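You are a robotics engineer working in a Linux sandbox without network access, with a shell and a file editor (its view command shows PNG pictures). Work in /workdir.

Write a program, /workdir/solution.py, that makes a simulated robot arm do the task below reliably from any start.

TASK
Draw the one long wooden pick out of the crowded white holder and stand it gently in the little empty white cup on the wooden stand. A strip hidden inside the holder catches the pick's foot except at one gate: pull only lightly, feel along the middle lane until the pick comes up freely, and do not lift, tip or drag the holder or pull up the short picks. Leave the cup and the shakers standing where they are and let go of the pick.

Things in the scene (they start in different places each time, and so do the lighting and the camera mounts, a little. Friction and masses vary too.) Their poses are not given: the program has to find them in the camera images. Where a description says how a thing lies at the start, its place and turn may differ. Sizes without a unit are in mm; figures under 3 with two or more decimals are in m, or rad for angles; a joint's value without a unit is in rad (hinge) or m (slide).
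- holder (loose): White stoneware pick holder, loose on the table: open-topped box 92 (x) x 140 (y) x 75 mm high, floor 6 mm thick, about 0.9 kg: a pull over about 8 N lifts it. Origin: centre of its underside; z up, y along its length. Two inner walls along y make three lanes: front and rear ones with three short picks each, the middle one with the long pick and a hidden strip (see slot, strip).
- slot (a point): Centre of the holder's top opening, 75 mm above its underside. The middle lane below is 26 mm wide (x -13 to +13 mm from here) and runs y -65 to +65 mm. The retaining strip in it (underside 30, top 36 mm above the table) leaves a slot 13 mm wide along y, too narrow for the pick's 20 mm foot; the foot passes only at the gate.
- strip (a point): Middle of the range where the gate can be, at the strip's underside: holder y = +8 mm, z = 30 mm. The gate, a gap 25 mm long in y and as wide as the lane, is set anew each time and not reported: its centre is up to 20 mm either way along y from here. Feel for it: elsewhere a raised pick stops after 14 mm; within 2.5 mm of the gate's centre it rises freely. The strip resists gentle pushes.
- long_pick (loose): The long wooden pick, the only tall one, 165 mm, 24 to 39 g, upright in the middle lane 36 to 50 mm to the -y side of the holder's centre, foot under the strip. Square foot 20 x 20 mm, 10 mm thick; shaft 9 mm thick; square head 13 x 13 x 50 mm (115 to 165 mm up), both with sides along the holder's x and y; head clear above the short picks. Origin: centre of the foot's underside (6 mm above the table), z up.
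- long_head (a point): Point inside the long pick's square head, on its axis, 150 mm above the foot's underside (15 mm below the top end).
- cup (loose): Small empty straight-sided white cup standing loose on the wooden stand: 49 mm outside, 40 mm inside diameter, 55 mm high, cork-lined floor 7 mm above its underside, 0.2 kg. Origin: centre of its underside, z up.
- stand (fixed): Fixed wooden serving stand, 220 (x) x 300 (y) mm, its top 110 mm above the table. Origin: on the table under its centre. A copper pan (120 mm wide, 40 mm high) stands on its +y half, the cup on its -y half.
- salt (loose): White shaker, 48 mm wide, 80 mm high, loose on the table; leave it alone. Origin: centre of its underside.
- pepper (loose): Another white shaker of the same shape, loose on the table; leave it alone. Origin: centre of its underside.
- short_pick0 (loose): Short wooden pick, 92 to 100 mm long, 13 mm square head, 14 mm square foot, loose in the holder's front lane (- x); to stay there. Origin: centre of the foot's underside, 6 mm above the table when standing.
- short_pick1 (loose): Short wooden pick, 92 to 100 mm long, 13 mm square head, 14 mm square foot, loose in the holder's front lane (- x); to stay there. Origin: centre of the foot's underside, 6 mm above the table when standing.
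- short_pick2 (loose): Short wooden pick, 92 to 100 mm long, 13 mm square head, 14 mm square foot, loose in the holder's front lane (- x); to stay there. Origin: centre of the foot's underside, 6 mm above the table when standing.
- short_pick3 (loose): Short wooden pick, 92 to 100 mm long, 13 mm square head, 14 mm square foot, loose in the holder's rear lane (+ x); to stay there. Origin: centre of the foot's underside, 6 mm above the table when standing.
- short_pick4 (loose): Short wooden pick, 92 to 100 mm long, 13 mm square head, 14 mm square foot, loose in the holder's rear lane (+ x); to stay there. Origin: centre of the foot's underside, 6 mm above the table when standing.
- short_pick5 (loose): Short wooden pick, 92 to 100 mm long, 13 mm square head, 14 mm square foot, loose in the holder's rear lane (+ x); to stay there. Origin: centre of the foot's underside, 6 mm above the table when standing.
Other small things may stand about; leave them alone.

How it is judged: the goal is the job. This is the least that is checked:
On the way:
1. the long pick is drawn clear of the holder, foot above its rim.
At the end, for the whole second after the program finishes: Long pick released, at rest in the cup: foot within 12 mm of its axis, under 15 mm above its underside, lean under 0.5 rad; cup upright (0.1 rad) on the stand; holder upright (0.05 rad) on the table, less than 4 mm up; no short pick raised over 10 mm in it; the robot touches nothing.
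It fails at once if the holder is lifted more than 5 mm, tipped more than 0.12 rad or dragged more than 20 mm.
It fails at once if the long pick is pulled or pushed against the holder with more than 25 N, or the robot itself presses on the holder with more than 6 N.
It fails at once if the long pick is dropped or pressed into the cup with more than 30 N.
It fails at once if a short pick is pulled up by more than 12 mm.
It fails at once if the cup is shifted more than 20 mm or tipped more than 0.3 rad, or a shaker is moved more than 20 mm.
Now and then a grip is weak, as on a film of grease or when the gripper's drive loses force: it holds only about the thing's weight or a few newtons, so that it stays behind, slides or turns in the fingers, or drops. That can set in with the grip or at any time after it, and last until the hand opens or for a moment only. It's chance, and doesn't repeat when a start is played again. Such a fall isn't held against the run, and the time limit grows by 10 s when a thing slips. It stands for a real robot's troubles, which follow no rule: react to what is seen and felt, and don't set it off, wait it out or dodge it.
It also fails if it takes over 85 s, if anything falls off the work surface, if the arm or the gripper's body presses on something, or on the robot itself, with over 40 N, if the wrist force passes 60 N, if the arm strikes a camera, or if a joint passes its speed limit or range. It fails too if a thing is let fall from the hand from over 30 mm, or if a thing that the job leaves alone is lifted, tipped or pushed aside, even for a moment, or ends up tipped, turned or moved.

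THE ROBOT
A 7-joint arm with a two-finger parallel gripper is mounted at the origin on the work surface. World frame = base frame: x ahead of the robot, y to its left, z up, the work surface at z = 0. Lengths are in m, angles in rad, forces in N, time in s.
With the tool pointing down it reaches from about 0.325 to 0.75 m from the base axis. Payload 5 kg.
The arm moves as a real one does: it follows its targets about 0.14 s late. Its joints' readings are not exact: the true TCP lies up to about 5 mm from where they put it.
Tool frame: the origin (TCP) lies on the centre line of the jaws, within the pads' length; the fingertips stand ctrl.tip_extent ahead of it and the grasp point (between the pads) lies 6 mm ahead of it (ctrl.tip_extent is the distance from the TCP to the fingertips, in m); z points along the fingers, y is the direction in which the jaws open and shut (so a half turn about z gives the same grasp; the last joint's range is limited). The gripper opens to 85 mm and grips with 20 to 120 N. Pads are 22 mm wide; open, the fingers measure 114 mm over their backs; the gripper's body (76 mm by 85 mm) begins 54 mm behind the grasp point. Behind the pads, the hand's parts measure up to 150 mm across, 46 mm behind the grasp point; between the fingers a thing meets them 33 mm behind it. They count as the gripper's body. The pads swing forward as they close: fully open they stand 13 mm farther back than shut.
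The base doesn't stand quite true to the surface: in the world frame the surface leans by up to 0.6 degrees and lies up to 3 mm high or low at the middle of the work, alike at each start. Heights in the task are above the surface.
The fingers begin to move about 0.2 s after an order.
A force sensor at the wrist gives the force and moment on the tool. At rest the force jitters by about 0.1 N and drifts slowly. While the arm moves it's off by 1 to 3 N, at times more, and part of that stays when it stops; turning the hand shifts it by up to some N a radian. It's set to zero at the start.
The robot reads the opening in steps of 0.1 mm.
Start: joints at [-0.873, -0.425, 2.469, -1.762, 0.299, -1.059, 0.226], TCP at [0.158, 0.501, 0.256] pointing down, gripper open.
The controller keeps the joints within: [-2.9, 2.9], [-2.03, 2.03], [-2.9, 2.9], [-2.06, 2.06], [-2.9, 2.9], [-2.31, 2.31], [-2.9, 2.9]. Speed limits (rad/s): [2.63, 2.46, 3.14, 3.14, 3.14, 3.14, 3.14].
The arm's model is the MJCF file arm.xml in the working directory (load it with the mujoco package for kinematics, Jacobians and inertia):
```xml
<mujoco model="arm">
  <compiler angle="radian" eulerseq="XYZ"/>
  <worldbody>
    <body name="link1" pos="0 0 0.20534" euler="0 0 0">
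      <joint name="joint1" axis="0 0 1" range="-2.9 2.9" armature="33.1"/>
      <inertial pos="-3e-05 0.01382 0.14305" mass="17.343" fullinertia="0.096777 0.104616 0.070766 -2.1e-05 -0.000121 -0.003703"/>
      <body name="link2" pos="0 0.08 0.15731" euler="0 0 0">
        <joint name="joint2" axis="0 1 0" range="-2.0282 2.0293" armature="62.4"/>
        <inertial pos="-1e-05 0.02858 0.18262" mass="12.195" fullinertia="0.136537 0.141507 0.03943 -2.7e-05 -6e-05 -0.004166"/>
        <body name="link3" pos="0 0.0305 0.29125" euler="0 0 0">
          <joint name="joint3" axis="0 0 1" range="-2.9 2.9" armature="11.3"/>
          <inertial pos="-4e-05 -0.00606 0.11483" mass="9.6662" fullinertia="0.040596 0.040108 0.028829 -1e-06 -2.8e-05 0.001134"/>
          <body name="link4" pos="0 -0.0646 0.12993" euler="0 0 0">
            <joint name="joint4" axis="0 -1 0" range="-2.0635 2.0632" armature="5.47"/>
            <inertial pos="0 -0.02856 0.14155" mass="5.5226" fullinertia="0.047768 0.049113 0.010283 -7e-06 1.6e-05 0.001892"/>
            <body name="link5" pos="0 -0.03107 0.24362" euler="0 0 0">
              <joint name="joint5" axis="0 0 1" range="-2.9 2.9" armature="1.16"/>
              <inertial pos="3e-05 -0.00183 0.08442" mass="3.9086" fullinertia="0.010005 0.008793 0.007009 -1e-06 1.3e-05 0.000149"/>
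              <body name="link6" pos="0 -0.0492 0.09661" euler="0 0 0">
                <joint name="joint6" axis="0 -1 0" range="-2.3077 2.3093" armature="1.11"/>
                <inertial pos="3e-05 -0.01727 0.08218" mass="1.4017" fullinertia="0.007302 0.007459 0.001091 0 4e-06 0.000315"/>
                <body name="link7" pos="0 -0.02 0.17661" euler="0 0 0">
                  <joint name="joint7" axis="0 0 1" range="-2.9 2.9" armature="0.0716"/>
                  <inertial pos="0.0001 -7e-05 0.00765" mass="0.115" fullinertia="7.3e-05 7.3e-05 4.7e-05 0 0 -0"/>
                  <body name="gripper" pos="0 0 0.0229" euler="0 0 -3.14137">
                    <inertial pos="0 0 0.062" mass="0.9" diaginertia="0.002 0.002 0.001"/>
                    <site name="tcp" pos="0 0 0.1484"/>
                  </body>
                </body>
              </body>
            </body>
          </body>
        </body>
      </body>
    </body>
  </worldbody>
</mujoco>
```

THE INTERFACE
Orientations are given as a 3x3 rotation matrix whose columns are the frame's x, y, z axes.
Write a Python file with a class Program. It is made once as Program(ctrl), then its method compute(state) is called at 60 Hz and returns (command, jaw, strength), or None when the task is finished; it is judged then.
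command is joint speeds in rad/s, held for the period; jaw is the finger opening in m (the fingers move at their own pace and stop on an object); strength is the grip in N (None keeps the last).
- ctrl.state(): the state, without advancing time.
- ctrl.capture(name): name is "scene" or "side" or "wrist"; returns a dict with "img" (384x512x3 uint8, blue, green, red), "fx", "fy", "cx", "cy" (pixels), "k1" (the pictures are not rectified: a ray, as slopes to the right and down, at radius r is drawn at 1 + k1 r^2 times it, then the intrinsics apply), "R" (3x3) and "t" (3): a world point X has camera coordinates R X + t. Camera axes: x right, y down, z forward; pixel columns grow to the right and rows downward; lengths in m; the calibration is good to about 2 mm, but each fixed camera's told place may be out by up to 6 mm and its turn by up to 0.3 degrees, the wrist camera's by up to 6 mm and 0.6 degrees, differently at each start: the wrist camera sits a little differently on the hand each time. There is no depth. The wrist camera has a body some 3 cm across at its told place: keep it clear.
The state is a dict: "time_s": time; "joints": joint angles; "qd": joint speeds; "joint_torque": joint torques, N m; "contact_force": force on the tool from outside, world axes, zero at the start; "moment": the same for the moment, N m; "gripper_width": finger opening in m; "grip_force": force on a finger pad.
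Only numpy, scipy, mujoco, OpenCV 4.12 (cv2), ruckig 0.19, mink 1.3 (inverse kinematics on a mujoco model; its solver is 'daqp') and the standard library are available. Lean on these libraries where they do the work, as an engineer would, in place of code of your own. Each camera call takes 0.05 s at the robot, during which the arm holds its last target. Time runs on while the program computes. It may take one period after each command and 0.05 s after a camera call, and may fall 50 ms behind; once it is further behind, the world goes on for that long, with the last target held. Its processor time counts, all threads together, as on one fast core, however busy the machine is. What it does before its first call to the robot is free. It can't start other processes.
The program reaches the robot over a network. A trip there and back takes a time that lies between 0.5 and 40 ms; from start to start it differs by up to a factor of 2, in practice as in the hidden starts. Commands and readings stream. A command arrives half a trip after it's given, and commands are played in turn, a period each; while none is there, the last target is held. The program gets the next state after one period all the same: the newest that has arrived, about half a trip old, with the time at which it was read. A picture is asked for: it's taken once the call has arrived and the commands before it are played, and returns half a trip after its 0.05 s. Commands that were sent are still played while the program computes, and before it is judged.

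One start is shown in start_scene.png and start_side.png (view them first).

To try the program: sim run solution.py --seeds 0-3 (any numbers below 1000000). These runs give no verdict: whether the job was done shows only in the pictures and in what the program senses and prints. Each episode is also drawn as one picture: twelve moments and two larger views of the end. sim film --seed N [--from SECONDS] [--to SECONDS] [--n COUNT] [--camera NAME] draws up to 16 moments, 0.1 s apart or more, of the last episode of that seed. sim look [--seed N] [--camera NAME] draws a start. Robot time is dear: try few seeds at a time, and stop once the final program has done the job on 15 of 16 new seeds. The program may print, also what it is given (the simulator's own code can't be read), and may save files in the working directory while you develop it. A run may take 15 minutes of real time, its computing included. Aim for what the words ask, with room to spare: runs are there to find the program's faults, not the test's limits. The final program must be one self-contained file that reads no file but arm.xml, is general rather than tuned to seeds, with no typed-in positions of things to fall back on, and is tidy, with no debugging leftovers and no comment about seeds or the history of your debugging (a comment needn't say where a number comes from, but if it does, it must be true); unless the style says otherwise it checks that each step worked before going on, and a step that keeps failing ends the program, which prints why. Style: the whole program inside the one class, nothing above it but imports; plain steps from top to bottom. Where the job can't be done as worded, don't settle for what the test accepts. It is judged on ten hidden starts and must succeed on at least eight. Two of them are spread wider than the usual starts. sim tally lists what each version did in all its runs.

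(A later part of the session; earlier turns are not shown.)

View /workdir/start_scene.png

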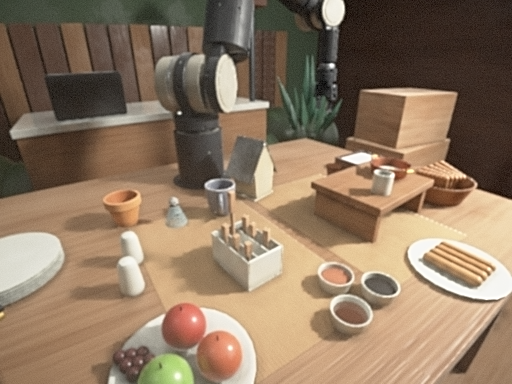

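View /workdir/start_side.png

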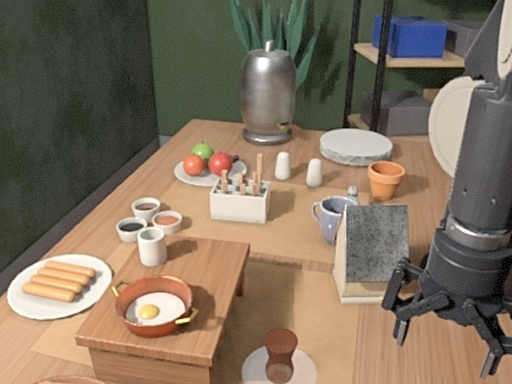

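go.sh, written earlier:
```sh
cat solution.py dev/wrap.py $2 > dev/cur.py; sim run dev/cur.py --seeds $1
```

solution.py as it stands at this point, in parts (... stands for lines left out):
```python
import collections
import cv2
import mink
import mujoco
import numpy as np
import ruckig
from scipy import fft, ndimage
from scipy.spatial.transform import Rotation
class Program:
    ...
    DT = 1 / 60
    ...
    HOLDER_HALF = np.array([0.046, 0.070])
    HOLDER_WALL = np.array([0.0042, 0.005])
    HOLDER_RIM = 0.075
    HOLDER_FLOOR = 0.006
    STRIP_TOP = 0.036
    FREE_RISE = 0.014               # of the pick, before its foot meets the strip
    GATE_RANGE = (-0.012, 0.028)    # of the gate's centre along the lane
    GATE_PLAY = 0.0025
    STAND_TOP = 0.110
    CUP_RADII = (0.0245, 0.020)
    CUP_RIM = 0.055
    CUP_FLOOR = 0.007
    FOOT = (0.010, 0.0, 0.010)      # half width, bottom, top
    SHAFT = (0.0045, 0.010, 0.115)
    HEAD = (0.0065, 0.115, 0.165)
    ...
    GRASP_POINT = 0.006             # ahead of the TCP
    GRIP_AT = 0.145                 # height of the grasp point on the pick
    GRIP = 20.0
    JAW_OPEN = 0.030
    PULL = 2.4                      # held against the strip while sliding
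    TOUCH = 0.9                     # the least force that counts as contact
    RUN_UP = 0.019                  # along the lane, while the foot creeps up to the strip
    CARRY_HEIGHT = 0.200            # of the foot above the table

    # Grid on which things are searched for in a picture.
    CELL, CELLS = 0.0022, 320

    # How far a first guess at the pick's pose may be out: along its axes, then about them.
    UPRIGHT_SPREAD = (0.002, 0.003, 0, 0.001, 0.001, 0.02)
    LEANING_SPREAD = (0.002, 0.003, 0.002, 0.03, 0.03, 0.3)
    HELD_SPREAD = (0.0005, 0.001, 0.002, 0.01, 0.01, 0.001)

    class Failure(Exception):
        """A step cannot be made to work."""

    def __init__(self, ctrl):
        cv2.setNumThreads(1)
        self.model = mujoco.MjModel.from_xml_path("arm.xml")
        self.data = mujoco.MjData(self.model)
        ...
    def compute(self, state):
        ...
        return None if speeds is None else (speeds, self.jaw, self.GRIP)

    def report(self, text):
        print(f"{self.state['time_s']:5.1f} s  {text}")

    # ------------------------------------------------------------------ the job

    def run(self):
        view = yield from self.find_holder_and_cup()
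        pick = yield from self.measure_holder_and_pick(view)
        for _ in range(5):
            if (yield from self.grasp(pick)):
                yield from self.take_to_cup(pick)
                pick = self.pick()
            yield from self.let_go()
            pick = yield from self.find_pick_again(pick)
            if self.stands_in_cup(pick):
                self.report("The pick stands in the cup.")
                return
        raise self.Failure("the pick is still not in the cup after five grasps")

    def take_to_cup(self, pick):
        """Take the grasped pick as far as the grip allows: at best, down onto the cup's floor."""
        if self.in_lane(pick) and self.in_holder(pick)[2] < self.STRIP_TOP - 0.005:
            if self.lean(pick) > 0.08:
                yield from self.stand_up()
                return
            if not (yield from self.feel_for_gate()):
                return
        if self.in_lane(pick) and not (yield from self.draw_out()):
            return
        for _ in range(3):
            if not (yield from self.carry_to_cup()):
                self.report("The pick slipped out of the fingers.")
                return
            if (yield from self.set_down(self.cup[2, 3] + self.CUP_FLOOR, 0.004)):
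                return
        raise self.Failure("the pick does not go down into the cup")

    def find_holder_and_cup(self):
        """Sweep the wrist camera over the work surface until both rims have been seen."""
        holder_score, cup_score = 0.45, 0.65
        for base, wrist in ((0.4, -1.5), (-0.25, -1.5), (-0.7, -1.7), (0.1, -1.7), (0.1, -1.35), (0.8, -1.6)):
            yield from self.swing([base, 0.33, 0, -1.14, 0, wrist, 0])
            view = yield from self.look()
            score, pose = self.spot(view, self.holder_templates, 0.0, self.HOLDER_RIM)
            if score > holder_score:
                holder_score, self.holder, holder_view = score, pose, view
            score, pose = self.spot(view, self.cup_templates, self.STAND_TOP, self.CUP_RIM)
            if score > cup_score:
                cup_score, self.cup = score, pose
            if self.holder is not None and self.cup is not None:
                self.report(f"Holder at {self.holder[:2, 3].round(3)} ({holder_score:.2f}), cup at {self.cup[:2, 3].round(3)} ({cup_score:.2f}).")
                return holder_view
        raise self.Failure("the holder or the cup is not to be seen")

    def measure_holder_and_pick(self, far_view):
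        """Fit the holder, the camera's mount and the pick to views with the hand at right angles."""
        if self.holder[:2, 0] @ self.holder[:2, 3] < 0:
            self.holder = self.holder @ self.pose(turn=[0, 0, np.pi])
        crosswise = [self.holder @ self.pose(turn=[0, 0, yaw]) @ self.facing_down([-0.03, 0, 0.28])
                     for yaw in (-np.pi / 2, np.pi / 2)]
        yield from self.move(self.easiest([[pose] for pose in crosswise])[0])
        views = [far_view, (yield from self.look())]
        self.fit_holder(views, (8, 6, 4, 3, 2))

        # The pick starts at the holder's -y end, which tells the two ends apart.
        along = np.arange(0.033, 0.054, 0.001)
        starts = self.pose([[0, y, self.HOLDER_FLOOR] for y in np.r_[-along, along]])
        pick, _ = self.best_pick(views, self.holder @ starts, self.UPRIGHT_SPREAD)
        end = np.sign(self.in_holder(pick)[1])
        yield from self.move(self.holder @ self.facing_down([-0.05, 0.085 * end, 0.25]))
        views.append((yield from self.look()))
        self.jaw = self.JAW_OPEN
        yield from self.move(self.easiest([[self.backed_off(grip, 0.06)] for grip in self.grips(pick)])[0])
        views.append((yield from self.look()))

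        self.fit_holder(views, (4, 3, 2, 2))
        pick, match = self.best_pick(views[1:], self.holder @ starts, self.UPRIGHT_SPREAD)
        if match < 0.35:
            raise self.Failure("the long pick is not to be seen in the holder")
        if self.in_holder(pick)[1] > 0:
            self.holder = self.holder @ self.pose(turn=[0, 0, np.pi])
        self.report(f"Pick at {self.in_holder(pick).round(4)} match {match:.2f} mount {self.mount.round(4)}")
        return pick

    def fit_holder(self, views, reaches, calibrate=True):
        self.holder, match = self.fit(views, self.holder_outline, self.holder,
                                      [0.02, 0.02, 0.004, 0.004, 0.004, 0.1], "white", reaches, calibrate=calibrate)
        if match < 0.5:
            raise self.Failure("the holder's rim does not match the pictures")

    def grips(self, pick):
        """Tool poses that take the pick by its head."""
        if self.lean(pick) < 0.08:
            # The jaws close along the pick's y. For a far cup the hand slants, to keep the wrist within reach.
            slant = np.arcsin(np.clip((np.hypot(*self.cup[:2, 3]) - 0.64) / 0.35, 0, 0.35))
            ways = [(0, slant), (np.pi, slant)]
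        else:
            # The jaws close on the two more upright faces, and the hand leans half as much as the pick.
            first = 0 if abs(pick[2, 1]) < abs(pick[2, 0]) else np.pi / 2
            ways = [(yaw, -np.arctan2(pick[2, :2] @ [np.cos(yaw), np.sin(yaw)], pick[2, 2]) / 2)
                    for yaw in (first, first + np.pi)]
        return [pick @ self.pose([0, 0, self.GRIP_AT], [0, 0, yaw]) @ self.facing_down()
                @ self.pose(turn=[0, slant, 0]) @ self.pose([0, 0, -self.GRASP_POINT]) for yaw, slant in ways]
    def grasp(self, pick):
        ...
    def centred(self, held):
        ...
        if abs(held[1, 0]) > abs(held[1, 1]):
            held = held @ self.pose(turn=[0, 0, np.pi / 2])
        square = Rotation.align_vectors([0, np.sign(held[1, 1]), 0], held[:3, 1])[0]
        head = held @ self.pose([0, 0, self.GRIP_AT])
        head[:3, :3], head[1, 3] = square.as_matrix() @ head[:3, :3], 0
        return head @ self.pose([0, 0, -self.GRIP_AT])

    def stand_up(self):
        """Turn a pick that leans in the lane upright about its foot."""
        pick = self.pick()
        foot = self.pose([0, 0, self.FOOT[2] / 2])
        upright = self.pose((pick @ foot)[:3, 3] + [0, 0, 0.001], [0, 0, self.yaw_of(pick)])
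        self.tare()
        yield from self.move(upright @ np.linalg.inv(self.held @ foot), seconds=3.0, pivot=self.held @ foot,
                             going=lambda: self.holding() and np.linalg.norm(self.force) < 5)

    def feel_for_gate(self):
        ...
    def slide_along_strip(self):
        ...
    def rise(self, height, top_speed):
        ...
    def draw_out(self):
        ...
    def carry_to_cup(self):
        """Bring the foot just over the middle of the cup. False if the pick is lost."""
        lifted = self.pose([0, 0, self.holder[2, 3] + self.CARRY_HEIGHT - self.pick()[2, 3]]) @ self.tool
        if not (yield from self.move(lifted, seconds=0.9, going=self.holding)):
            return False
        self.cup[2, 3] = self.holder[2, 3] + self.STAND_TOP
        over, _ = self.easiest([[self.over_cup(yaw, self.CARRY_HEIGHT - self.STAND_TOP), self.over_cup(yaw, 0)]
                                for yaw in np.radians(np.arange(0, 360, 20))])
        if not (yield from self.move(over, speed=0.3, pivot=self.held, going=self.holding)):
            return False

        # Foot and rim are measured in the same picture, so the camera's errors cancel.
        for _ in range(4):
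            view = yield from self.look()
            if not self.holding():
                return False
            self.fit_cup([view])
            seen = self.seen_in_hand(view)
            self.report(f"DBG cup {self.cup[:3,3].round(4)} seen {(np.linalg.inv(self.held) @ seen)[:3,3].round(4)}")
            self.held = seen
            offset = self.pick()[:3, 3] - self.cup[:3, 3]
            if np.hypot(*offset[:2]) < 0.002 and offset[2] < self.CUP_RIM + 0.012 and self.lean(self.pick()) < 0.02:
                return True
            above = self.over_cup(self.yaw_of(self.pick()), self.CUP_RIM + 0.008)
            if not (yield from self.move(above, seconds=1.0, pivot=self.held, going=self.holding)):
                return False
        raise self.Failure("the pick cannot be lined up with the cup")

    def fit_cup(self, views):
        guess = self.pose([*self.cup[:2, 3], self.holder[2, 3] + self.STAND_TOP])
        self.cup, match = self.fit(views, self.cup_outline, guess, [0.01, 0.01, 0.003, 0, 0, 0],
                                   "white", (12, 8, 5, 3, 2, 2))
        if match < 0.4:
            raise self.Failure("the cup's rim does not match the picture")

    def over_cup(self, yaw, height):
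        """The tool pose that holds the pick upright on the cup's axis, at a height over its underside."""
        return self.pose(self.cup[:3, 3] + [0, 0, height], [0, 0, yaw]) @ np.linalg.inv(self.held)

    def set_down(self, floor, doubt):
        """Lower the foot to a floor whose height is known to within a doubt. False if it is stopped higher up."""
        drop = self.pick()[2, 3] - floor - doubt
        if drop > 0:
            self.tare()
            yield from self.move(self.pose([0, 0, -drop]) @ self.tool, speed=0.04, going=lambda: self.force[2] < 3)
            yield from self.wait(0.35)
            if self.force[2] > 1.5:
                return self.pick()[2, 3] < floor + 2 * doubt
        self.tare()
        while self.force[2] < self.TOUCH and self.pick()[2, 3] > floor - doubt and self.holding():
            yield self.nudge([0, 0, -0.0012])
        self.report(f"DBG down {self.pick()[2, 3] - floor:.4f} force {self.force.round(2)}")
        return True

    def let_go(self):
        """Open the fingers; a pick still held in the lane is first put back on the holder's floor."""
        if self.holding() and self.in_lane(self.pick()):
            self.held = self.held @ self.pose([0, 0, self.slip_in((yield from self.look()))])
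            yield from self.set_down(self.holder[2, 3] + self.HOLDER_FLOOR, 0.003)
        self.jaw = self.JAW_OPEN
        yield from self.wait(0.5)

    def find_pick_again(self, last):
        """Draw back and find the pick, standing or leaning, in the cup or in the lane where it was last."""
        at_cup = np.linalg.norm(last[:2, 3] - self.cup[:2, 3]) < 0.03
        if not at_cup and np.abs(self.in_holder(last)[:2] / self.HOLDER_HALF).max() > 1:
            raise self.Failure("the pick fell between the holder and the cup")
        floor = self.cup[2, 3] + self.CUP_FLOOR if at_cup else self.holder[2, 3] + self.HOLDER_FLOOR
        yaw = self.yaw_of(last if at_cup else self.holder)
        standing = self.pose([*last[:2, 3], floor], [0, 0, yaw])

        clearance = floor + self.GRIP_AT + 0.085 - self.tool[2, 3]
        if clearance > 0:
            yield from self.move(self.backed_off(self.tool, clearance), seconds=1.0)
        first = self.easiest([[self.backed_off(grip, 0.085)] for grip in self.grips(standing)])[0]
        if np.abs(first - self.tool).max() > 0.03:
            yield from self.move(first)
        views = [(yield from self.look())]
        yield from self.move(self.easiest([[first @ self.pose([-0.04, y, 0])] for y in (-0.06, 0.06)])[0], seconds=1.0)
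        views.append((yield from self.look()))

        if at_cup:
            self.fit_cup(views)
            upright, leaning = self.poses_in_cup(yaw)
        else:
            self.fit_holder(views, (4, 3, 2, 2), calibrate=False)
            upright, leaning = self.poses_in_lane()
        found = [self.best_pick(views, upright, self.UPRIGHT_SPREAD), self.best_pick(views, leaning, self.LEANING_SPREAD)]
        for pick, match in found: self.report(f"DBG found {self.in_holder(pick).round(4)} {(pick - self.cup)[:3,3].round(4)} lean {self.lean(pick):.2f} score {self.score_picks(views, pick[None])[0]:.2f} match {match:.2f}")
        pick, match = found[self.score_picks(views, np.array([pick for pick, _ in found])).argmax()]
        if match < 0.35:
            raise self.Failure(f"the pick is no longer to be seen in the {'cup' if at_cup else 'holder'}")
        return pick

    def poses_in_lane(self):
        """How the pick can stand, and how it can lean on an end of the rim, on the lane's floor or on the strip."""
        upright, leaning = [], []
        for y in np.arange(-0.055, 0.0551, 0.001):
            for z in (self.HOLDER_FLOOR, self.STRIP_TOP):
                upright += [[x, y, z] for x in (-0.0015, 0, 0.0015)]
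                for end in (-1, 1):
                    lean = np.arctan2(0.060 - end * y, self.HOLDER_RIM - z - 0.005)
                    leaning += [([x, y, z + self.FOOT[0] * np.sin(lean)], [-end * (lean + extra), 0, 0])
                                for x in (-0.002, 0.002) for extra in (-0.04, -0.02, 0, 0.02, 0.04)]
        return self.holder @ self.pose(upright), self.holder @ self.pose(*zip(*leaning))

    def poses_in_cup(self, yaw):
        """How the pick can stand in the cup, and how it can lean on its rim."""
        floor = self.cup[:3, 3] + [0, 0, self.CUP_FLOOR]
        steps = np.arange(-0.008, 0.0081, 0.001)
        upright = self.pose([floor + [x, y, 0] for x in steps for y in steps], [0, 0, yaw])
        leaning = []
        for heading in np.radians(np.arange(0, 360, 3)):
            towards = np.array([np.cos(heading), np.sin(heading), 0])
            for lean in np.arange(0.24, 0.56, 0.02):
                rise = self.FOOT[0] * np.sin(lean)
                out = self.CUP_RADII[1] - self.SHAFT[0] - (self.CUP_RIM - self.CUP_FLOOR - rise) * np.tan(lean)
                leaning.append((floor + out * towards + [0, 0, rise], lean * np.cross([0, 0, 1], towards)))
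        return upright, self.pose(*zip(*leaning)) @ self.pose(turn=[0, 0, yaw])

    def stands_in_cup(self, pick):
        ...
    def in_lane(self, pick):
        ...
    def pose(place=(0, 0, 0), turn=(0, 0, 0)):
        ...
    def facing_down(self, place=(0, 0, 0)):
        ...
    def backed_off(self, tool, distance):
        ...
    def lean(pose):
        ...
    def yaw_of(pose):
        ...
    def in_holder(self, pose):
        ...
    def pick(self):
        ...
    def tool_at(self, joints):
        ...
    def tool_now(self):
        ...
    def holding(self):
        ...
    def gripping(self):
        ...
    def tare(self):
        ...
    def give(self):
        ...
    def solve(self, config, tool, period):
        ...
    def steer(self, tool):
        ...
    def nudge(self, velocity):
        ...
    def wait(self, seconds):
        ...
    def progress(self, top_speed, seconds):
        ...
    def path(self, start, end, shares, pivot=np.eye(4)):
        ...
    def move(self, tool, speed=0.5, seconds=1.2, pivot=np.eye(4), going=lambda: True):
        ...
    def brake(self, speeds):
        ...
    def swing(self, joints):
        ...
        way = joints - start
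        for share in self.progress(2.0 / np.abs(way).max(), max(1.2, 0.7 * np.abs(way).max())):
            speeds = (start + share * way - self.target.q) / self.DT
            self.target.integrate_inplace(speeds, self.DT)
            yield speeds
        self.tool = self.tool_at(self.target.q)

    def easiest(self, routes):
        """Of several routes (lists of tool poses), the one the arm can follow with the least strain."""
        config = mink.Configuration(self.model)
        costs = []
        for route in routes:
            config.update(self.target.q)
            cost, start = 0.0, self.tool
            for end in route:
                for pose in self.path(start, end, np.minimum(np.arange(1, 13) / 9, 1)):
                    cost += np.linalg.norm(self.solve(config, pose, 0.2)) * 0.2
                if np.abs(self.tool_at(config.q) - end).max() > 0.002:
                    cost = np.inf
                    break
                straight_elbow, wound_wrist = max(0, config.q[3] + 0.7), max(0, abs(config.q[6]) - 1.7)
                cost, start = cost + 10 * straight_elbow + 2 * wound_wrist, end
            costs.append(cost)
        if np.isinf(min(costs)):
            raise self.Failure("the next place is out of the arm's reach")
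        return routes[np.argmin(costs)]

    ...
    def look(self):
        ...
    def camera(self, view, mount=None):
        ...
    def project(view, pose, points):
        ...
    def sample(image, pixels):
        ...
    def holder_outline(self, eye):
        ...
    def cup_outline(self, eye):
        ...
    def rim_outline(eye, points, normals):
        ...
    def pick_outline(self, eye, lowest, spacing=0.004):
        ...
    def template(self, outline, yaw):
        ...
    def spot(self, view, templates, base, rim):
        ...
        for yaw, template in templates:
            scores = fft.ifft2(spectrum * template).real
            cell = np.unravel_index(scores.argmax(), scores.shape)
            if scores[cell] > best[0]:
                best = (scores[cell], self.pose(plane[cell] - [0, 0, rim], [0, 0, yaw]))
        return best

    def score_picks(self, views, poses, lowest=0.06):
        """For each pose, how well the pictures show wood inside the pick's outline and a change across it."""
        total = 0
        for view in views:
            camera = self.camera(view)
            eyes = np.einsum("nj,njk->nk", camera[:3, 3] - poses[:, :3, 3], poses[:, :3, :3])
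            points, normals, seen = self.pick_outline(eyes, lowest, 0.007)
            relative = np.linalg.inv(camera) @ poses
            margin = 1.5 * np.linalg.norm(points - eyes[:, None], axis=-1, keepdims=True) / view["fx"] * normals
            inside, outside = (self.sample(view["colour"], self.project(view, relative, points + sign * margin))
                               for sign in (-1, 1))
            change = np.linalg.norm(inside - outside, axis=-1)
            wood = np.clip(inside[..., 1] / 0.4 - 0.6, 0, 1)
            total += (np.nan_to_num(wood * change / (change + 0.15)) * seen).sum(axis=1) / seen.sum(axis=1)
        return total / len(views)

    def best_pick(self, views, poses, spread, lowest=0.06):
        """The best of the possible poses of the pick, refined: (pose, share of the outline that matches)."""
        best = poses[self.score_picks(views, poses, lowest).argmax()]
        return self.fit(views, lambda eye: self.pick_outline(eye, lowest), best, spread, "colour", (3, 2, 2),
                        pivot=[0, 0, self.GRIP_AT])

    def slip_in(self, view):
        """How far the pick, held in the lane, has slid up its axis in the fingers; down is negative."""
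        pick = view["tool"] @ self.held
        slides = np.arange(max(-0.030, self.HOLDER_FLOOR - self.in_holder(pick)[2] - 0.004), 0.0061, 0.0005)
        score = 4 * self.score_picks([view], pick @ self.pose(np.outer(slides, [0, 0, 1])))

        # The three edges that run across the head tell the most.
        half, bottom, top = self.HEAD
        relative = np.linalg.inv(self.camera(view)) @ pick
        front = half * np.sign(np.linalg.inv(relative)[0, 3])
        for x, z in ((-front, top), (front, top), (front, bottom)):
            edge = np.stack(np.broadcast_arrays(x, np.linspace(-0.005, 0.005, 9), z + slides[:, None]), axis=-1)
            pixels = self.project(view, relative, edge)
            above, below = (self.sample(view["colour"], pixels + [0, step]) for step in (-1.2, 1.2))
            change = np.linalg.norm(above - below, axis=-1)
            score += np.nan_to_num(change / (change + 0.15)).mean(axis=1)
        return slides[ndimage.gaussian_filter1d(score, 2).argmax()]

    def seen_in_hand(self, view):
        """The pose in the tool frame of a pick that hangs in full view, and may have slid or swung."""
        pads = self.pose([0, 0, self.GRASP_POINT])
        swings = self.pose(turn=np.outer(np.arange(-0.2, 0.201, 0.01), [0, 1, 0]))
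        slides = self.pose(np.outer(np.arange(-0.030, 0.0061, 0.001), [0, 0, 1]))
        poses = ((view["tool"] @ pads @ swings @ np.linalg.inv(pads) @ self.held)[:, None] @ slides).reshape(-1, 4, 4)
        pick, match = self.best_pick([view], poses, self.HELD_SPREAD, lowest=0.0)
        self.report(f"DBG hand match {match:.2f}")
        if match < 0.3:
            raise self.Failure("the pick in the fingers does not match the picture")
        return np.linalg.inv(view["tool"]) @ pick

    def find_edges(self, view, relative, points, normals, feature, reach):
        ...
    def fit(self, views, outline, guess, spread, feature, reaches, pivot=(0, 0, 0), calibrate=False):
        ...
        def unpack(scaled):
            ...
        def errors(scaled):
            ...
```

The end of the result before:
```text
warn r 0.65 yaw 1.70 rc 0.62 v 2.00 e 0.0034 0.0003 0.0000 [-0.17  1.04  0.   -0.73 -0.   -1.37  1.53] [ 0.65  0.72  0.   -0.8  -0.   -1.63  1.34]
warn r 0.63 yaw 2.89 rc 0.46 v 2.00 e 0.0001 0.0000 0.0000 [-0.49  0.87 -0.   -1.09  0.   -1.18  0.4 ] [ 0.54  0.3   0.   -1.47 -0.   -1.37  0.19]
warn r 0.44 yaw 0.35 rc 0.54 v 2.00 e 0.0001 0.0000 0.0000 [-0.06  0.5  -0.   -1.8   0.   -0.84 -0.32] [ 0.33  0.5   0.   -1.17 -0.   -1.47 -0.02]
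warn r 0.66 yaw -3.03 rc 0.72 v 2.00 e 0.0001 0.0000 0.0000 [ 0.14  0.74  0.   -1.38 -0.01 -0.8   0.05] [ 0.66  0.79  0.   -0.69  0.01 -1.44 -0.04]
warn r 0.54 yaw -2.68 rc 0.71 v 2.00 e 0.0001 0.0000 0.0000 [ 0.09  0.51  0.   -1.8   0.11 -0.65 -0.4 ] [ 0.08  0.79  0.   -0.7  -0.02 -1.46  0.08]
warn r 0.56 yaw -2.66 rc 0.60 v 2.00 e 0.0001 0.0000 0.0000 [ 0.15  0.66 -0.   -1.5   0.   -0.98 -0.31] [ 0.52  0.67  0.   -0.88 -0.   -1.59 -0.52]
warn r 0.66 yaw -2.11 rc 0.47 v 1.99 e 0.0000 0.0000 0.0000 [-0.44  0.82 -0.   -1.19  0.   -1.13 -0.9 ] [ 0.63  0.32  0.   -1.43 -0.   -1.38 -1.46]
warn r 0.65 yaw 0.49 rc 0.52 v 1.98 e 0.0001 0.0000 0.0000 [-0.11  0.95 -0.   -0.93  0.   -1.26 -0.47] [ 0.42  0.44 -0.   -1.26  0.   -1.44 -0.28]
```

```bash
cd /workdir; cat > dev/lean_cup.py <<'E'

Logged = Program
class Program(Logged):
    """Dev only: leaves the pick leaning in the cup once."""
    once=True
    def let_go(self):
        if self.once and not self.in_lane(self.pick()):
            self.once=False; self.report('INJECT')
            p=self.pick(); g=self.pose(p[:3,3]+[0,0,0.004],[0.13,-0.13,0])@self.pose(turn=[0,0,self.yaw_of(p)])
            yield from self.move(g@np.linalg.inv(self.held),pivot=self.held)
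            self.jaw=0.06; yield from self.wait(0.6); yield from self.move(self.backed_off(self.tool,0.06))
        yield from super().let_go()
E
cat > dev/lean_lane.py <<'E'

Logged = Program
class Program(Logged):
    """Dev only: leaves the pick leaning in the lane once."""
    once=True
    def feel_for_gate(self):
        if self.once:
            self.once=False; self.report('INJECT')
            g=self.holder@self.pose([0,-0.01,0.010],[-0.2,0,0])
            yield from self.move(g@self.pose(turn=[0,0,np.round((self.yaw_of(self.pick())-self.yaw_of(self.holder))/np.pi)*np.pi])@np.linalg.inv(self.held),pivot=self.held,seconds=1.8)
            self.jaw=0.085; yield from self.wait(0.8)
            return False
        return (yield from super().feel_for_gate())
E
sh dev/go.sh 5 dev/lean_cup.py;  sh dev/go.sh 7 dev/lean_lane.py
```

```text
seed 5: ran (66.36 s, 0.75 s of it while the program computed)
  peaks (forces smoothed over 0.04 s; joint_speed as a share of its limit): {'wrist_N': 46.31, 'joint_speed': 0.64}
  printed:
      2.3 s  Holder at [ 0.594 -0.065] (0.71), cup at [0.607 0.143] (0.91).
      7.5 s  Pick at [-0.0002 -0.0438  0.006 ] match 0.81 mount [-0.0012  0.0036  0.0001 -0.0019  0.0011  0.0013]
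     21.8 s  DBG slip 0.0004
     21.8 s  Gate found at y = -10.3 mm.
     27.9 s  DBG hand match 0.65
     27.9 s  DBG cup [0.6018 0.1413 0.1072] seen [ 0.0007  0.0003 -0.0016]
     29.4 s  DBG hand match 0.64
     29.4 s  DBG cup [0.6019 0.1414 0.1071] seen [-0.0002 -0.0002  0.0001]
     36.0 s  DBG down -0.0013 force [0.   0.09 1.24]
     36.0 s  INJECT
     43.4 s  DBG found [-0.0562  0.1986  0.1153] [ 0.0042 -0.0031  0.007 ] lean 0.00 score 0.39 match 0.32
     43.4 s  DBG found [-0.0584  0.2089  0.1209] [0.0057 0.0074 0.0126] lean 0.50 score 0.61 match 0.73
     49.8 s  DBG hand match 0.76
     49.8 s  DBG cup [0.6027 0.1407 0.1071] seen [-0.0026 -0.0006 -0.0036]
     51.3 s  DBG hand match 0.80
     51.3 s  DBG cup [0.6027 0.1407 0.1064] seen [ 0.0012 -0.0001  0.    ]
     60.2 s  DBG down -0.0040 force [-0.1   0.05 -0.02]
     64.7 s  DBG found [-0.0621  0.2023  0.1171] [-0.0007  0.0025  0.007 ] lean 0.00 score 0.65 match 0.66
     64.7 s  DBG found [-0.057   0.2006  0.1201] [ 0.0035 -0.0009  0.0101] lean 0.30 score 0.36 match 0.35
     64.7 s  The pick stands in the cup.
        grasp Fz -0.6..1.7 side 2.0;    slide_along_strip Fz -3.5..0.3 side 1.0;    rise Fz -0.5..0.2 side 0.5;    set_down Fz -0.4..0.7 side 0.5; id [ 0.591 -0.068]
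seed 5 drawn, picture: /workdir/pics/film_23_5.png
1 run
seed 7: ran (18.73 s, 0.48 s of it while the program computed)
  peaks (forces smoothed over 0.04 s; joint_speed as a share of its limit): {'wrist_N': 14.48, 'joint_speed': 0.64}
  printed:
      2.3 s  Holder at [ 0.565 -0.056] (0.70), cup at [0.557 0.174] (0.90).
      7.6 s  Pick at [ 0.0002 -0.05    0.006 ] match 0.69 mount [ 0.0031 -0.0002  0.0013  0.0036 -0.0039  0.0045]
      9.8 s  INJECT
     16.9 s  DBG found [-0.0017  0.035   0.006 ] [ 0.0356 -0.257  -0.1045] lean 0.00 score 0.33 match 0.33
     16.9 s  DBG found [ 0.001  -0.0556  0.0146] [-0.0289 -0.1934 -0.0959] lean 1.10 score 0.61 match 0.60
     16.9 s  Stopped: the next place is out of the arm's reach
        grasp Fz -0.4..1.7 side 0.8;    slide_along_strip Fz 0.0..0.0 side 0.0;    rise Fz 0.0..0.0 side 0.0;    set_down Fz 0.0..0.0 side 0.0; id [ 0.567 -0.059]
seed 7 drawn, picture: /workdir/pics/film_24_7.png
1 run
```

```bash
cd /workdir; python - <<'E'
import pickle,glob,numpy as np
for f in sorted(glob.glob('data/run_*'))[-2:]:
    r=pickle.load(open(f,'rb')); print()
    for l in r['log'][::4]:
        if np.linalg.norm(l[4])>5: print('%.2f'%l[0]['time_s'],l[3],l[4].round(1))
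E
sim film --seed 5 --from 36 --to 53 --n 12 --camera side; sim film --seed 7 --from 9 --to 18 --n 8 --camera side
```

```text

36.17 ['run', 'let_go', 'move'] [-0.5 -0.  10.2]
36.23 ['run', 'let_go', 'move'] [-1.  -0.3 21.6]
36.30 ['run', 'let_go', 'move'] [-2.2  0.2 32.2]
36.37 ['run', 'let_go', 'move'] [-1.8 -0.4 39.4]
36.43 ['run', 'let_go', 'move'] [-1.6 -0.8 46.4]
36.50 ['run', 'let_go', 'move'] [-1.5 -1.2 44.1]
36.57 ['run', 'let_go', 'move'] [-0.9 -1.2 32.7]
36.63 ['run', 'let_go', 'move'] [ 0.2 -1.1 17.7]
36.70 ['run', 'let_go', 'move'] [ 0.3 -0.5  6.3]

11.33 ['run', 'take_to_cup', 'feel_for_gate', 'move'] [-1.3  1.1  9.2]
11.40 ['run', 'take_to_cup', 'feel_for_gate', 'move'] [-2.2  2.2 13.4]
11.47 ['run', 'take_to_cup', 'feel_for_gate', 'move'] [-2.3  2.2 13.8]
11.53 ['run', 'take_to_cup', 'feel_for_gate', 'move'] [-2.1  1.7 11. ]
11.60 ['run', 'take_to_cup', 'feel_for_gate', 'move'] [-1.3  0.5  6.9]
picture: /workdir/pics/part_0_5.png
picture: /workdir/pics/part_1_7.png
```

View /workdir/pics/part_0_5.png

View /workdir/pics/part_1_7.png

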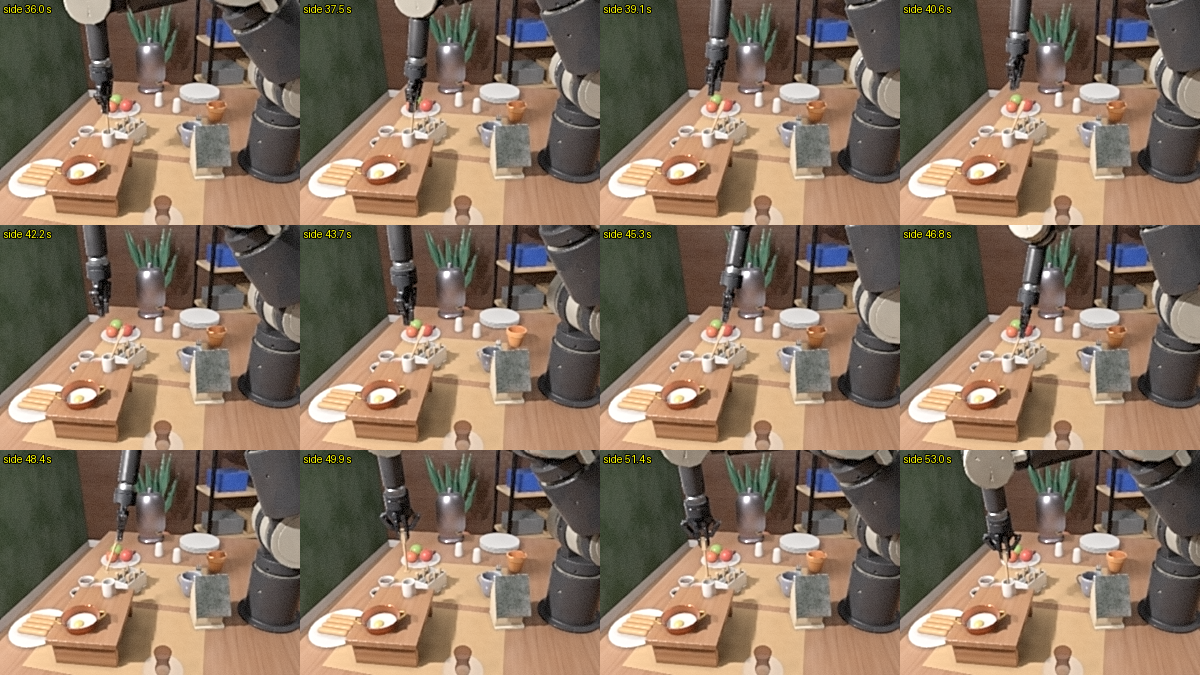

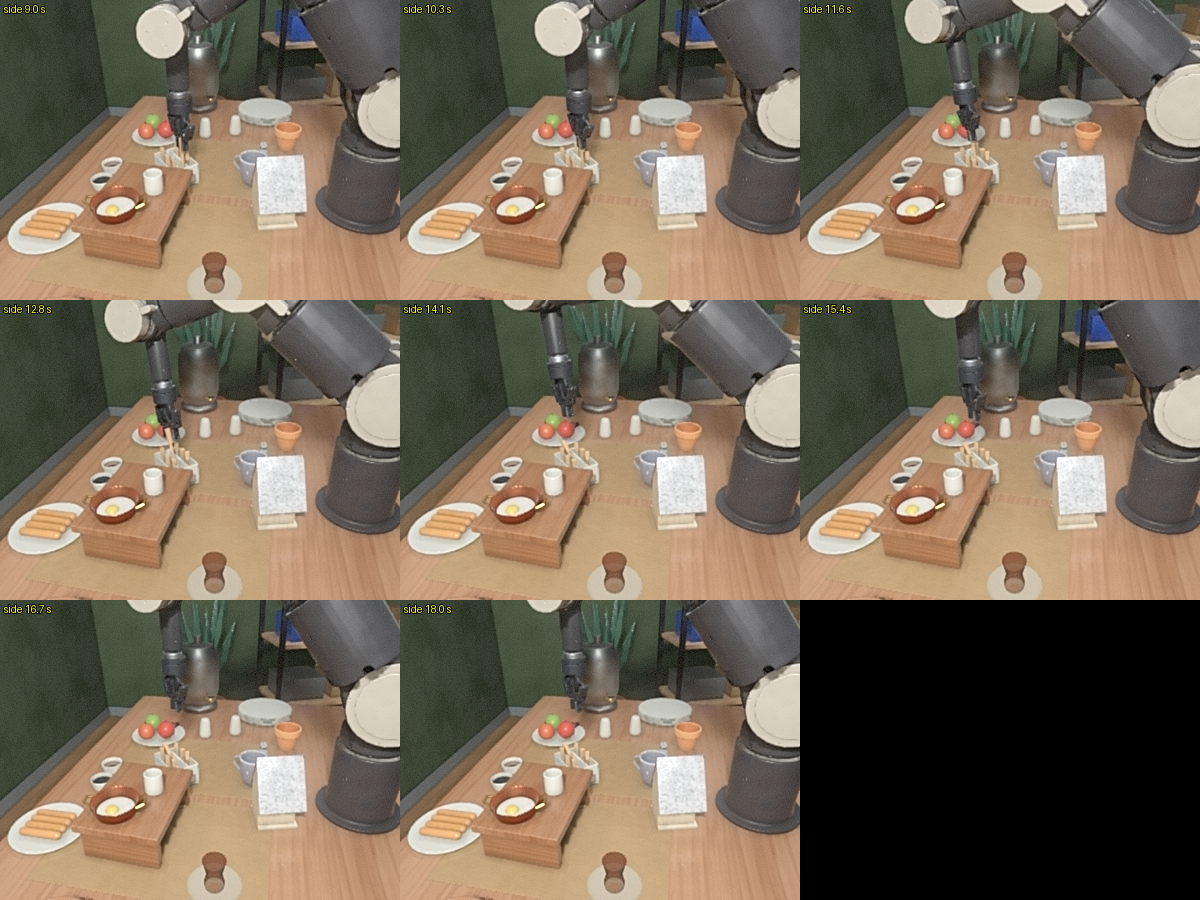

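```bash
cd /workdir; python - <<'E'
import re
s=open('solution.py').read()
def between(a,b,new):
    global s
    i=s.index(a); j=s.index(b,i); s=s[:i]+new+s[j:]
def rep(a,b):
    global s
    assert s.count(a)==1,(a,s.count(a)); s=s.replace(a,b)
between("    def stand_up","    def feel_for_gate","")
between("    def run(self)","    def grips",'''    def run(self):
        holder_view, cup_view = yield from self.find_holder_and_cup()
        pick = yield from self.measure_holder_and_pick(holder_view)
        _, self.cup = self.spot(cup_view, self.cup_templates, self.STAND_TOP, self.CUP_RIM)  # now calibrated
        for _ in range(5):
            if (yield from self.grasp(pick)):
                yield from self.take_to_cup(pick)
                pick = self.pick()
            yield from self.let_go()
            pick = yield from self.find_pick_again(pick)
            if self.stands_in_cup(pick):
                self.report("The pick stands in the cup.")
                return
        raise self.Failure("the pick is still not in the cup after five grasps")

    def take_to_cup(self, pick):
        """Take the grasped pick as far as the grip allows: at best, down onto the cup's floor."""
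        if self.in_lane(pick):
            under_strip = self.in_holder(pick)[2] < self.STRIP_TOP / 2
            if under_strip and not (yield from self.feel_for_gate()):
                return
            if not (yield from self.draw_out()):
                return
        for _ in range(3):
            if not (yield from self.carry_to_cup()):
                self.report("The pick slipped out of the fingers.")
                return
            if (yield from self.set_down(self.cup[2, 3] + self.CUP_FLOOR, above=0.004, below=0.007)):
                return
        raise self.Failure("the pick does not go down into the cup")

    def find_holder_and_cup(self):
        """Sweep the wrist camera over the work surface until both rims are seen; returns the view of each."""
        holder_score, cup_score = 0.45, 0.65
        for base, wrist in ((0.4, -1.5), (-0.25, -1.5), (-0.7, -1.7), (0.1, -1.7), (0.1, -1.35), (0.8, -1.6)):
            yield from self.swing([base, 0.33, 0, -1.14, 0, wrist, 0])
            view = yield from self.look()
            score, pose = self.spot(view, self.holder_templates, 0.0, self.HOLDER_RIM)
            if score > holder_score:
                holder_score, self.holder, holder_view = score, pose, view
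            score, pose = self.spot(view, self.cup_templates, self.STAND_TOP, self.CUP_RIM)
            if score > cup_score:
                cup_score, self.cup, cup_view = score, pose, view
            if self.holder is not None and self.cup is not None:
                self.report(f"Holder at {self.holder[:2, 3].round(3)}, cup at {self.cup[:2, 3].round(3)}.")
                return holder_view, cup_view
        raise self.Failure("the holder or the cup is not to be seen")

    def measure_holder_and_pick(self, far_view):
        """Fit the holder, the camera's mount and the pick to views taken with the hand turned two ways."""
        half_turn = self.pose(turn=[0, 0, np.pi])
        crosswise = [self.holder @ self.pose(turn=[0, 0, yaw]) @ self.facing_down([-0.03, 0, 0.28])
                     for yaw in (-np.pi / 2, np.pi / 2)]
        yield from self.move(self.easiest_of(crosswise))
        views = [far_view, (yield from self.look())]
        _, self.holder = self.spot(views[1], self.holder_templates, 0.0, self.HOLDER_RIM)
        self.fit_holder(views, (8, 6, 4, 3, 2))

        # The pick starts at the holder's -y end, which tells the two ends apart.
        starts = self.pose([[0, y, self.HOLDER_FLOOR] for y in np.arange(-0.053, -0.032, 0.001)])
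        pick, _ = self.best_pick(views, self.holder @ np.r_[starts, half_turn @ starts], self.UPRIGHT_SPREAD)

        # From over that end the pick shows against the lane; from above the grip, at close range.
        end = self.holder @ self.pose([0, 0.085 * np.sign(self.in_holder(pick)[1]), 0.25])
        yield from self.move(self.easiest_of([end @ turn @ self.facing_down([-0.05, 0, 0])
                                              for turn in (np.eye(4), half_turn)]))
        views.append((yield from self.look()))
        self.jaw = self.JAW_OPEN
        yield from self.move(self.easiest_of([self.backed_off(grip, 0.06) for grip in self.grips(pick)]))
        views.append((yield from self.look()))

        self.fit_holder(views, (4, 3, 2, 2))
        pick, sureness = self.best_pick(views[1:], self.holder @ np.r_[starts, half_turn @ starts], self.UPRIGHT_SPREAD)
        if sureness < self.SURE:
            raise self.Failure("the long pick is not to be seen in the holder")
        if self.in_holder(pick)[1] > 0:
            self.holder = self.holder @ half_turn
        self.report(f"DBG Pick at {self.in_holder(pick).round(4)} sure {sureness:.2f} mount {self.mount.round(4)}")
        return pick

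''')
fit_holder='''    def fit_holder(self, views, reaches, calibrate=True):
        self.holder, match = self.fit(views, self.holder_outline, self.holder,
                                      (0.02, 0.02, 0.004, 0.004, 0.004, 0.1), "white", reaches, calibrate=calibrate)
        if match < 0.5:
            raise self.Failure("the holder's rim does not match the pictures")

    def fit_cup(self, views):
        guess = self.pose([*self.cup[:2, 3], self.holder[2, 3] + self.STAND_TOP])
        self.cup, match = self.fit(views, self.cup_outline, guess,
                                   (0.01, 0.01, 0.003, 0, 0, 0), "white", (12, 8, 5, 3, 2, 2))
        if match < 0.4:
            raise self.Failure("the cup's rim does not match the pictures")

'''
between("    def fit_cup","    def over_cup","")
rep("    def score_picks",fit_holder+"    def score_picks")
between("    def set_down","    def let_go",'''    def set_down(self, floor, above, below):
        """Lower the foot to a floor, creeping from `above` to `below` its height. False if it is stopped higher up."""
        drop = self.pick()[2, 3] - floor - above
        if drop > 0:
            self.tare()
            yield from self.move(self.pose([0, 0, -drop]) @ self.tool, speed=0.04, going=lambda: self.force[2] < 3)
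            yield from self.wait(0.35)
            if self.force[2] > 1.5:
                return self.pick()[2, 3] < floor + 2 * above
        self.tare()
        while self.force[2] < self.TOUCH and self.pick()[2, 3] > floor - below and self.holding():
            yield self.nudge([0, 0, -0.0012])
        self.report(f"DBG down {self.pick()[2, 3] - floor:.4f} force {self.force.round(2)}")
        return True

''')
rep("self.HOLDER_FLOOR, 0.003)","self.HOLDER_FLOOR, above=0.003, below=0.002)")
between("    def find_pick_again","    def poses_in_cup",'''    def find_pick_again(self, last):
        """Draw back and find the pick in the cup or in the lane, whichever is nearer to where it was last."""
        at_cup = np.linalg.norm((last - self.cup)[:2, 3]) < np.linalg.norm((last - self.holder)[:2, 3])
        if at_cup:
            standing = self.cup @ self.pose([0, 0, self.CUP_FLOOR], [0, 0, self.yaw_of(last)])
        else:
            standing = self.holder @ self.pose([0, np.clip(self.in_holder(last)[1], -0.05, 0.05), self.HOLDER_FLOOR])

        to_clear = standing[2, 3] + self.GRIP_AT + 0.085 - self.tool[2, 3]
        if to_clear > 0:
            yield from self.move(self.backed_off(self.tool, to_clear), seconds=1.0)
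        above = self.easiest_of([self.backed_off(grip, 0.085) for grip in self.grips(standing)])
        if np.abs(above - self.tool).max() > 0.03:
            yield from self.move(above)
        views = [(yield from self.look())]
        yield from self.move(self.easiest_of([above @ self.pose([-0.04, y, 0]) for y in (-0.06, 0.06)]), seconds=1.0)
        views.append((yield from self.look()))

        if at_cup:
            self.fit_cup(views)
            upright, leaning = self.poses_in_cup(self.yaw_of(last))
            found = [self.best_pick(views, upright, self.UPRIGHT_SPREAD),
                     self.best_pick(views, leaning, self.LEANING_SPREAD)]
        else:
            self.fit_holder(views, (4, 3, 2, 2), calibrate=False)
            upright = self.pose([[x, y, z] for x in (-0.0015, 0, 0.0015) for y in np.arange(-0.055, 0.0551, 0.001)
                                 for z in (self.HOLDER_FLOOR, self.STRIP_TOP)])
            found = [self.best_pick(views, self.holder @ upright, self.UPRIGHT_SPREAD)]
        for pick, match in found: self.report(f"DBG found {self.in_holder(pick).round(4)} {(pick - self.cup)[:3,3].round(4)} lean {self.lean(pick):.2f} sure {match:.2f}")
        pick, sureness = max(found, key=lambda find: find[1])
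        if sureness < self.SURE:
            raise self.Failure("the pick is not in the cup" if at_cup else "the pick no longer stands in the holder")
        return pick

''')
between("    def best_pick","    def slip_in",'''    def best_pick(self, views, poses, spread, lowest=0.06):
        """The best of the possible poses of the pick, refined: (pose, how sure the find is, from 0 to 1)."""
        best = poses[self.score_picks(views, poses, lowest).argmax()]
        pick, match = self.fit(views, lambda eye: self.pick_outline(eye, lowest), best, spread, "colour", (3, 2, 2),
                               pivot=(0, 0, self.GRIP_AT))
        return pick, (match + self.score_picks(views, pick[None], lowest)[0]) / 2

''')
rep('''        pick, match = self.best_pick([view], poses, self.HELD_SPREAD, lowest=0.0)
        self.report(f"DBG hand match {match:.2f}")
        if match < 0.3:''','''        pick, sureness = self.best_pick([view], poses, self.HELD_SPREAD, lowest=0.0)
        self.report(f"DBG hand {sureness:.2f}")
        if sureness < self.SURE:''')
rep('''0.01, 0.01, 0.001)
''','''0.01, 0.01, 0.001)
    SURE = 0.42                     # the least sureness at which the pick counts as found
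''')
rep('''    def easiest(self''','''    def easiest_of(self, tools):
        return self.easiest([[tool] for tool in tools])[0]

    def easiest(self''')
rep("        self.cup[2, 3] = self.holder[2, 3] + self.STAND_TOP\n","        self.cup[2, 3] = self.holder[2, 3] + self.STAND_TOP\n")
open('solution.py','w').write(s)
E
cat > dev/weak.py <<'E'

Logged = Program
class Program(Logged):
    """Dev only: shows the program a low pad force once while drawing out, until the hand opens."""
    phase=0
    def compute(self, state):
        if self.phase==0 and 'draw_out' in self.stack() and self.in_holder(self.pick())[2]>0.06: self.phase=1; self.report('INJECT')
        if self.phase==1 and state['gripper_width']>0.02: self.phase=2
        if self.phase==1: state=dict(state,grip_force=6.0)
        return super().compute(state)
E
sh dev/go.sh 10 dev/weak.py | grep -v drawn; sh dev/go.sh 11-14 | grep -v drawn
```

```text
seed 10: ran (77.11 s, 0.69 s of it while the program computed)
  peaks (forces smoothed over 0.04 s; joint_speed as a share of its limit): {'wrist_N': 4.91, 'joint_speed': 0.64}
  printed:
      2.3 s  Holder at [ 0.519 -0.171], cup at [0.594 0.176].
      8.1 s  DBG Pick at [-0.0008 -0.04    0.006 ] sure 0.71 mount [ 0.0031 -0.0035 -0.0028 -0.001   0.0061  0.0081]
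     11.6 s  The grip is weak (9 N): gripping again.
     13.7 s  The grip is weak (9 N): gripping again.
     31.8 s  DBG slip -0.0000
     31.8 s  Gate found at y = 8.0 mm.
     33.8 s  INJECT
     39.0 s  DBG down -0.0002 force [-0.17  0.25  1.26]
     42.3 s  DBG found [0.     0.0083 0.006 ] [-0.0758 -0.3436 -0.1044] lean 0.00 sure 0.65
     56.7 s  DBG slip -0.0007
     56.7 s  Gate found at y = 8.0 mm.
     63.0 s  DBG hand 0.73
     63.0 s  DBG cup [0.5983 0.1708 0.1087] seen [ 0.0007  0.0007 -0.0019]
     64.5 s  DBG hand 0.70
     64.5 s  DBG cup [0.5985 0.171  0.1083] seen [-0.0004 -0.     -0.0003]
     72.0 s  DBG down -0.0024 force [-0.09  0.15  1.23]
     75.2 s  DBG found [0.0575 0.3534 0.1159] [ 0.0001 -0.0006  0.007 ] lean 0.00 sure 0.71
     75.2 s  DBG found [0.0606 0.3543 0.1198] [0.0032 0.0001 0.0109] lean 0.38 sure 0.30
     75.2 s  The pick stands in the cup.
        grasp Fz -0.5..2.2 side 1.2;    slide_along_strip Fz -3.5..0.4 side 1.1;    rise Fz -0.5..0.4 side 0.5;    set_down Fz -0.4..0.6 side 0.4; id [ 0.523 -0.18 ]
1 run
seed 11: ran (19.58 s, 0.27 s of it while the program computed)
  peaks (forces smoothed over 0.04 s; joint_speed as a share of its limit): {'wrist_N': 52.9, 'joint_speed': 0.64}
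  printed:
      4.1 s  Holder at [ 0.411 -0.266], cup at [0.484 0.064].
      9.3 s  DBG Pick at [ 0.0013 -0.0493  0.006 ] sure 0.44 mount [-0.001   0.0011  0.0009  0.0007 -0.0059  0.0021]
     13.1 s  DBG slip 0.0060
     13.1 s  The grip gave way: 26 N, slid -6 mm.
     18.2 s  Stopped: the holder's rim does not match the pictures
        grasp Fz -0.4..0.8 side 1.8;    slide_along_strip Fz 0.0..0.0 side 0.0;    rise Fz 0.0..0.0 side 0.0;    set_down Fz -0.1..53.0 side 6.6; id [ 0.409 -0.263]
seed 12: ran (42.88 s, 0.38 s of it while the program computed)
  peaks (forces smoothed over 0.04 s; joint_speed as a share of its limit): {'wrist_N': 4.99, 'joint_speed': 0.64}
  printed:
      2.3 s  Holder at [ 0.493 -0.048], cup at [0.537 0.247].
      7.8 s  DBG Pick at [-0.0002 -0.04    0.006 ] sure 0.68 mount [ 0.0007  0.0014  0.0009  0.0021  0.0049 -0.0001]
     24.6 s  DBG slip -0.0001
     24.6 s  Gate found at y = 2.0 mm.
     30.8 s  DBG hand 0.75
     30.8 s  DBG cup [0.5368 0.2437 0.1119] seen [-0.0006 -0.0006 -0.0008]
     32.2 s  DBG hand 0.74
     32.2 s  DBG cup [0.5368 0.2438 0.1111] seen [ 0.0004 -0.0001  0.0001]
     38.1 s  DBG down -0.0005 force [-0.24 -0.08  1.3 ]
     41.4 s  DBG found [0.1811 0.2367 0.116 ] [0.0006 0.0003 0.007 ] lean 0.00 sure 0.81
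     41.4 s  DBG found [0.1829 0.2375 0.1188] [0.0018 0.0018 0.0098] lean 0.25 sure 0.35
     41.4 s  The pick stands in the cup.
        grasp Fz -0.4..0.7 side 0.8;    slide_along_strip Fz -3.1..0.4 side 0.9;    rise Fz -0.2..0.5 side 0.5;    set_down Fz -0.5..0.7 side 0.4; id [ 0.493 -0.051]
seed 13: ran (42.73 s, 0.23 s of it while the program computed)
  peaks (forces smoothed over 0.04 s; joint_speed as a share of its limit): {'wrist_N': 4.73, 'joint_speed': 0.64}
  printed:
      4.0 s  Holder at [ 0.538 -0.231], cup at [0.541 0.079].
      9.2 s  DBG Pick at [ 0.0003 -0.0412  0.006 ] sure 0.61 mount [-0.0018 -0.0003  0.0006 -0.0032 -0.0049  0.0005]
     23.9 s  DBG slip -0.0006
     23.9 s  Gate found at y = -9.5 mm.
     30.1 s  DBG hand 0.64
     30.1 s  DBG cup [0.5416 0.0838 0.1124] seen [-0.0001  0.0008 -0.0012]
     31.5 s  DBG hand 0.68
     31.5 s  DBG cup [0.5417 0.084  0.1119] seen [-0.0013  0.0001  0.    ]
     38.0 s  DBG down -0.0011 force [-0.2   0.09  1.  ]
     41.2 s  DBG found [-0.2511  0.1821  0.1159] [ 0.0006 -0.0004  0.007 ] lean 0.00 sure 0.67
     41.2 s  DBG found [-0.2507  0.179   0.1183] [-0.0018 -0.0026  0.0094] lean 0.30 sure 0.27
     41.2 s  The pick stands in the cup.
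        grasp Fz -0.4..0.9 side 2.6;    slide_along_strip Fz -3.7..0.3 side 1.0;    rise Fz -0.3..0.4 side 0.5;    set_down Fz -0.3..0.5 side 0.5; id [ 0.539 -0.227]
seed 14: ran (74.83 s, 0.54 s of it while the program computed)
  peaks (forces smoothed over 0.04 s; joint_speed as a share of its limit): {'wrist_N': 5.28, 'joint_speed': 0.64}
  printed:
      2.3 s  Holder at [ 0.508 -0.171], cup at [0.596 0.192].
      7.9 s  DBG Pick at [ 0.0002 -0.0386  0.006 ] sure 0.60 mount [-0.0019 -0.0017 -0.0014  0.0014  0.007   0.0067]
     12.7 s  DBG slip -0.0050
     12.7 s  The grip gave way: 26 N, slid 5 mm.
     17.1 s  DBG down 0.0001 force [-0.14  0.04  1.21]
     20.4 s  DBG found [-0.0005 -0.0339  0.006 ] [-0.0653 -0.3898 -0.1025] lean 0.00 sure 0.62
     26.5 s  DBG slip -0.0065
     26.5 s  The grip gave way: 26 N, slid 6 mm.
     31.6 s  DBG down -0.0007 force [0.08 0.11 0.93]
     34.9 s  DBG found [-0.0003 -0.0336  0.006 ] [-0.0653 -0.3895 -0.1024] lean 0.00 sure 0.63
     55.4 s  DBG slip 0.0003
     55.4 s  Gate found at y = 13.7 mm.
     61.8 s  DBG hand 0.72
     61.8 s  DBG cup [0.5988 0.1907 0.1106] seen [ 0.0003 -0.0003 -0.0013]
     63.2 s  DBG hand 0.72
     63.2 s  DBG cup [0.5985 0.1908 0.1098] seen [-0.      0.0001 -0.0002]
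     70.0 s  DBG down -0.0015 force [ 0.01 -0.14  1.26]
     73.2 s  DBG found [0.3317 0.1798 0.1181] [0.     0.0006 0.007 ] lean 0.00 sure 0.68
     73.2 s  DBG found [0.3385 0.1813 0.1227] [0.0035 0.0066 0.0116] lean 0.48 sure 0.27
     73.2 s  The pick stands in the cup.
        grasp Fz -0.5..1.0 side 0.7;    slide_along_strip Fz -2.9..0.2 side 0.9;    rise Fz -0.4..0.4 side 0.5;    set_down Fz -0.4..0.9 side 0.7; id [ 0.509 -0.175]
4 run
```

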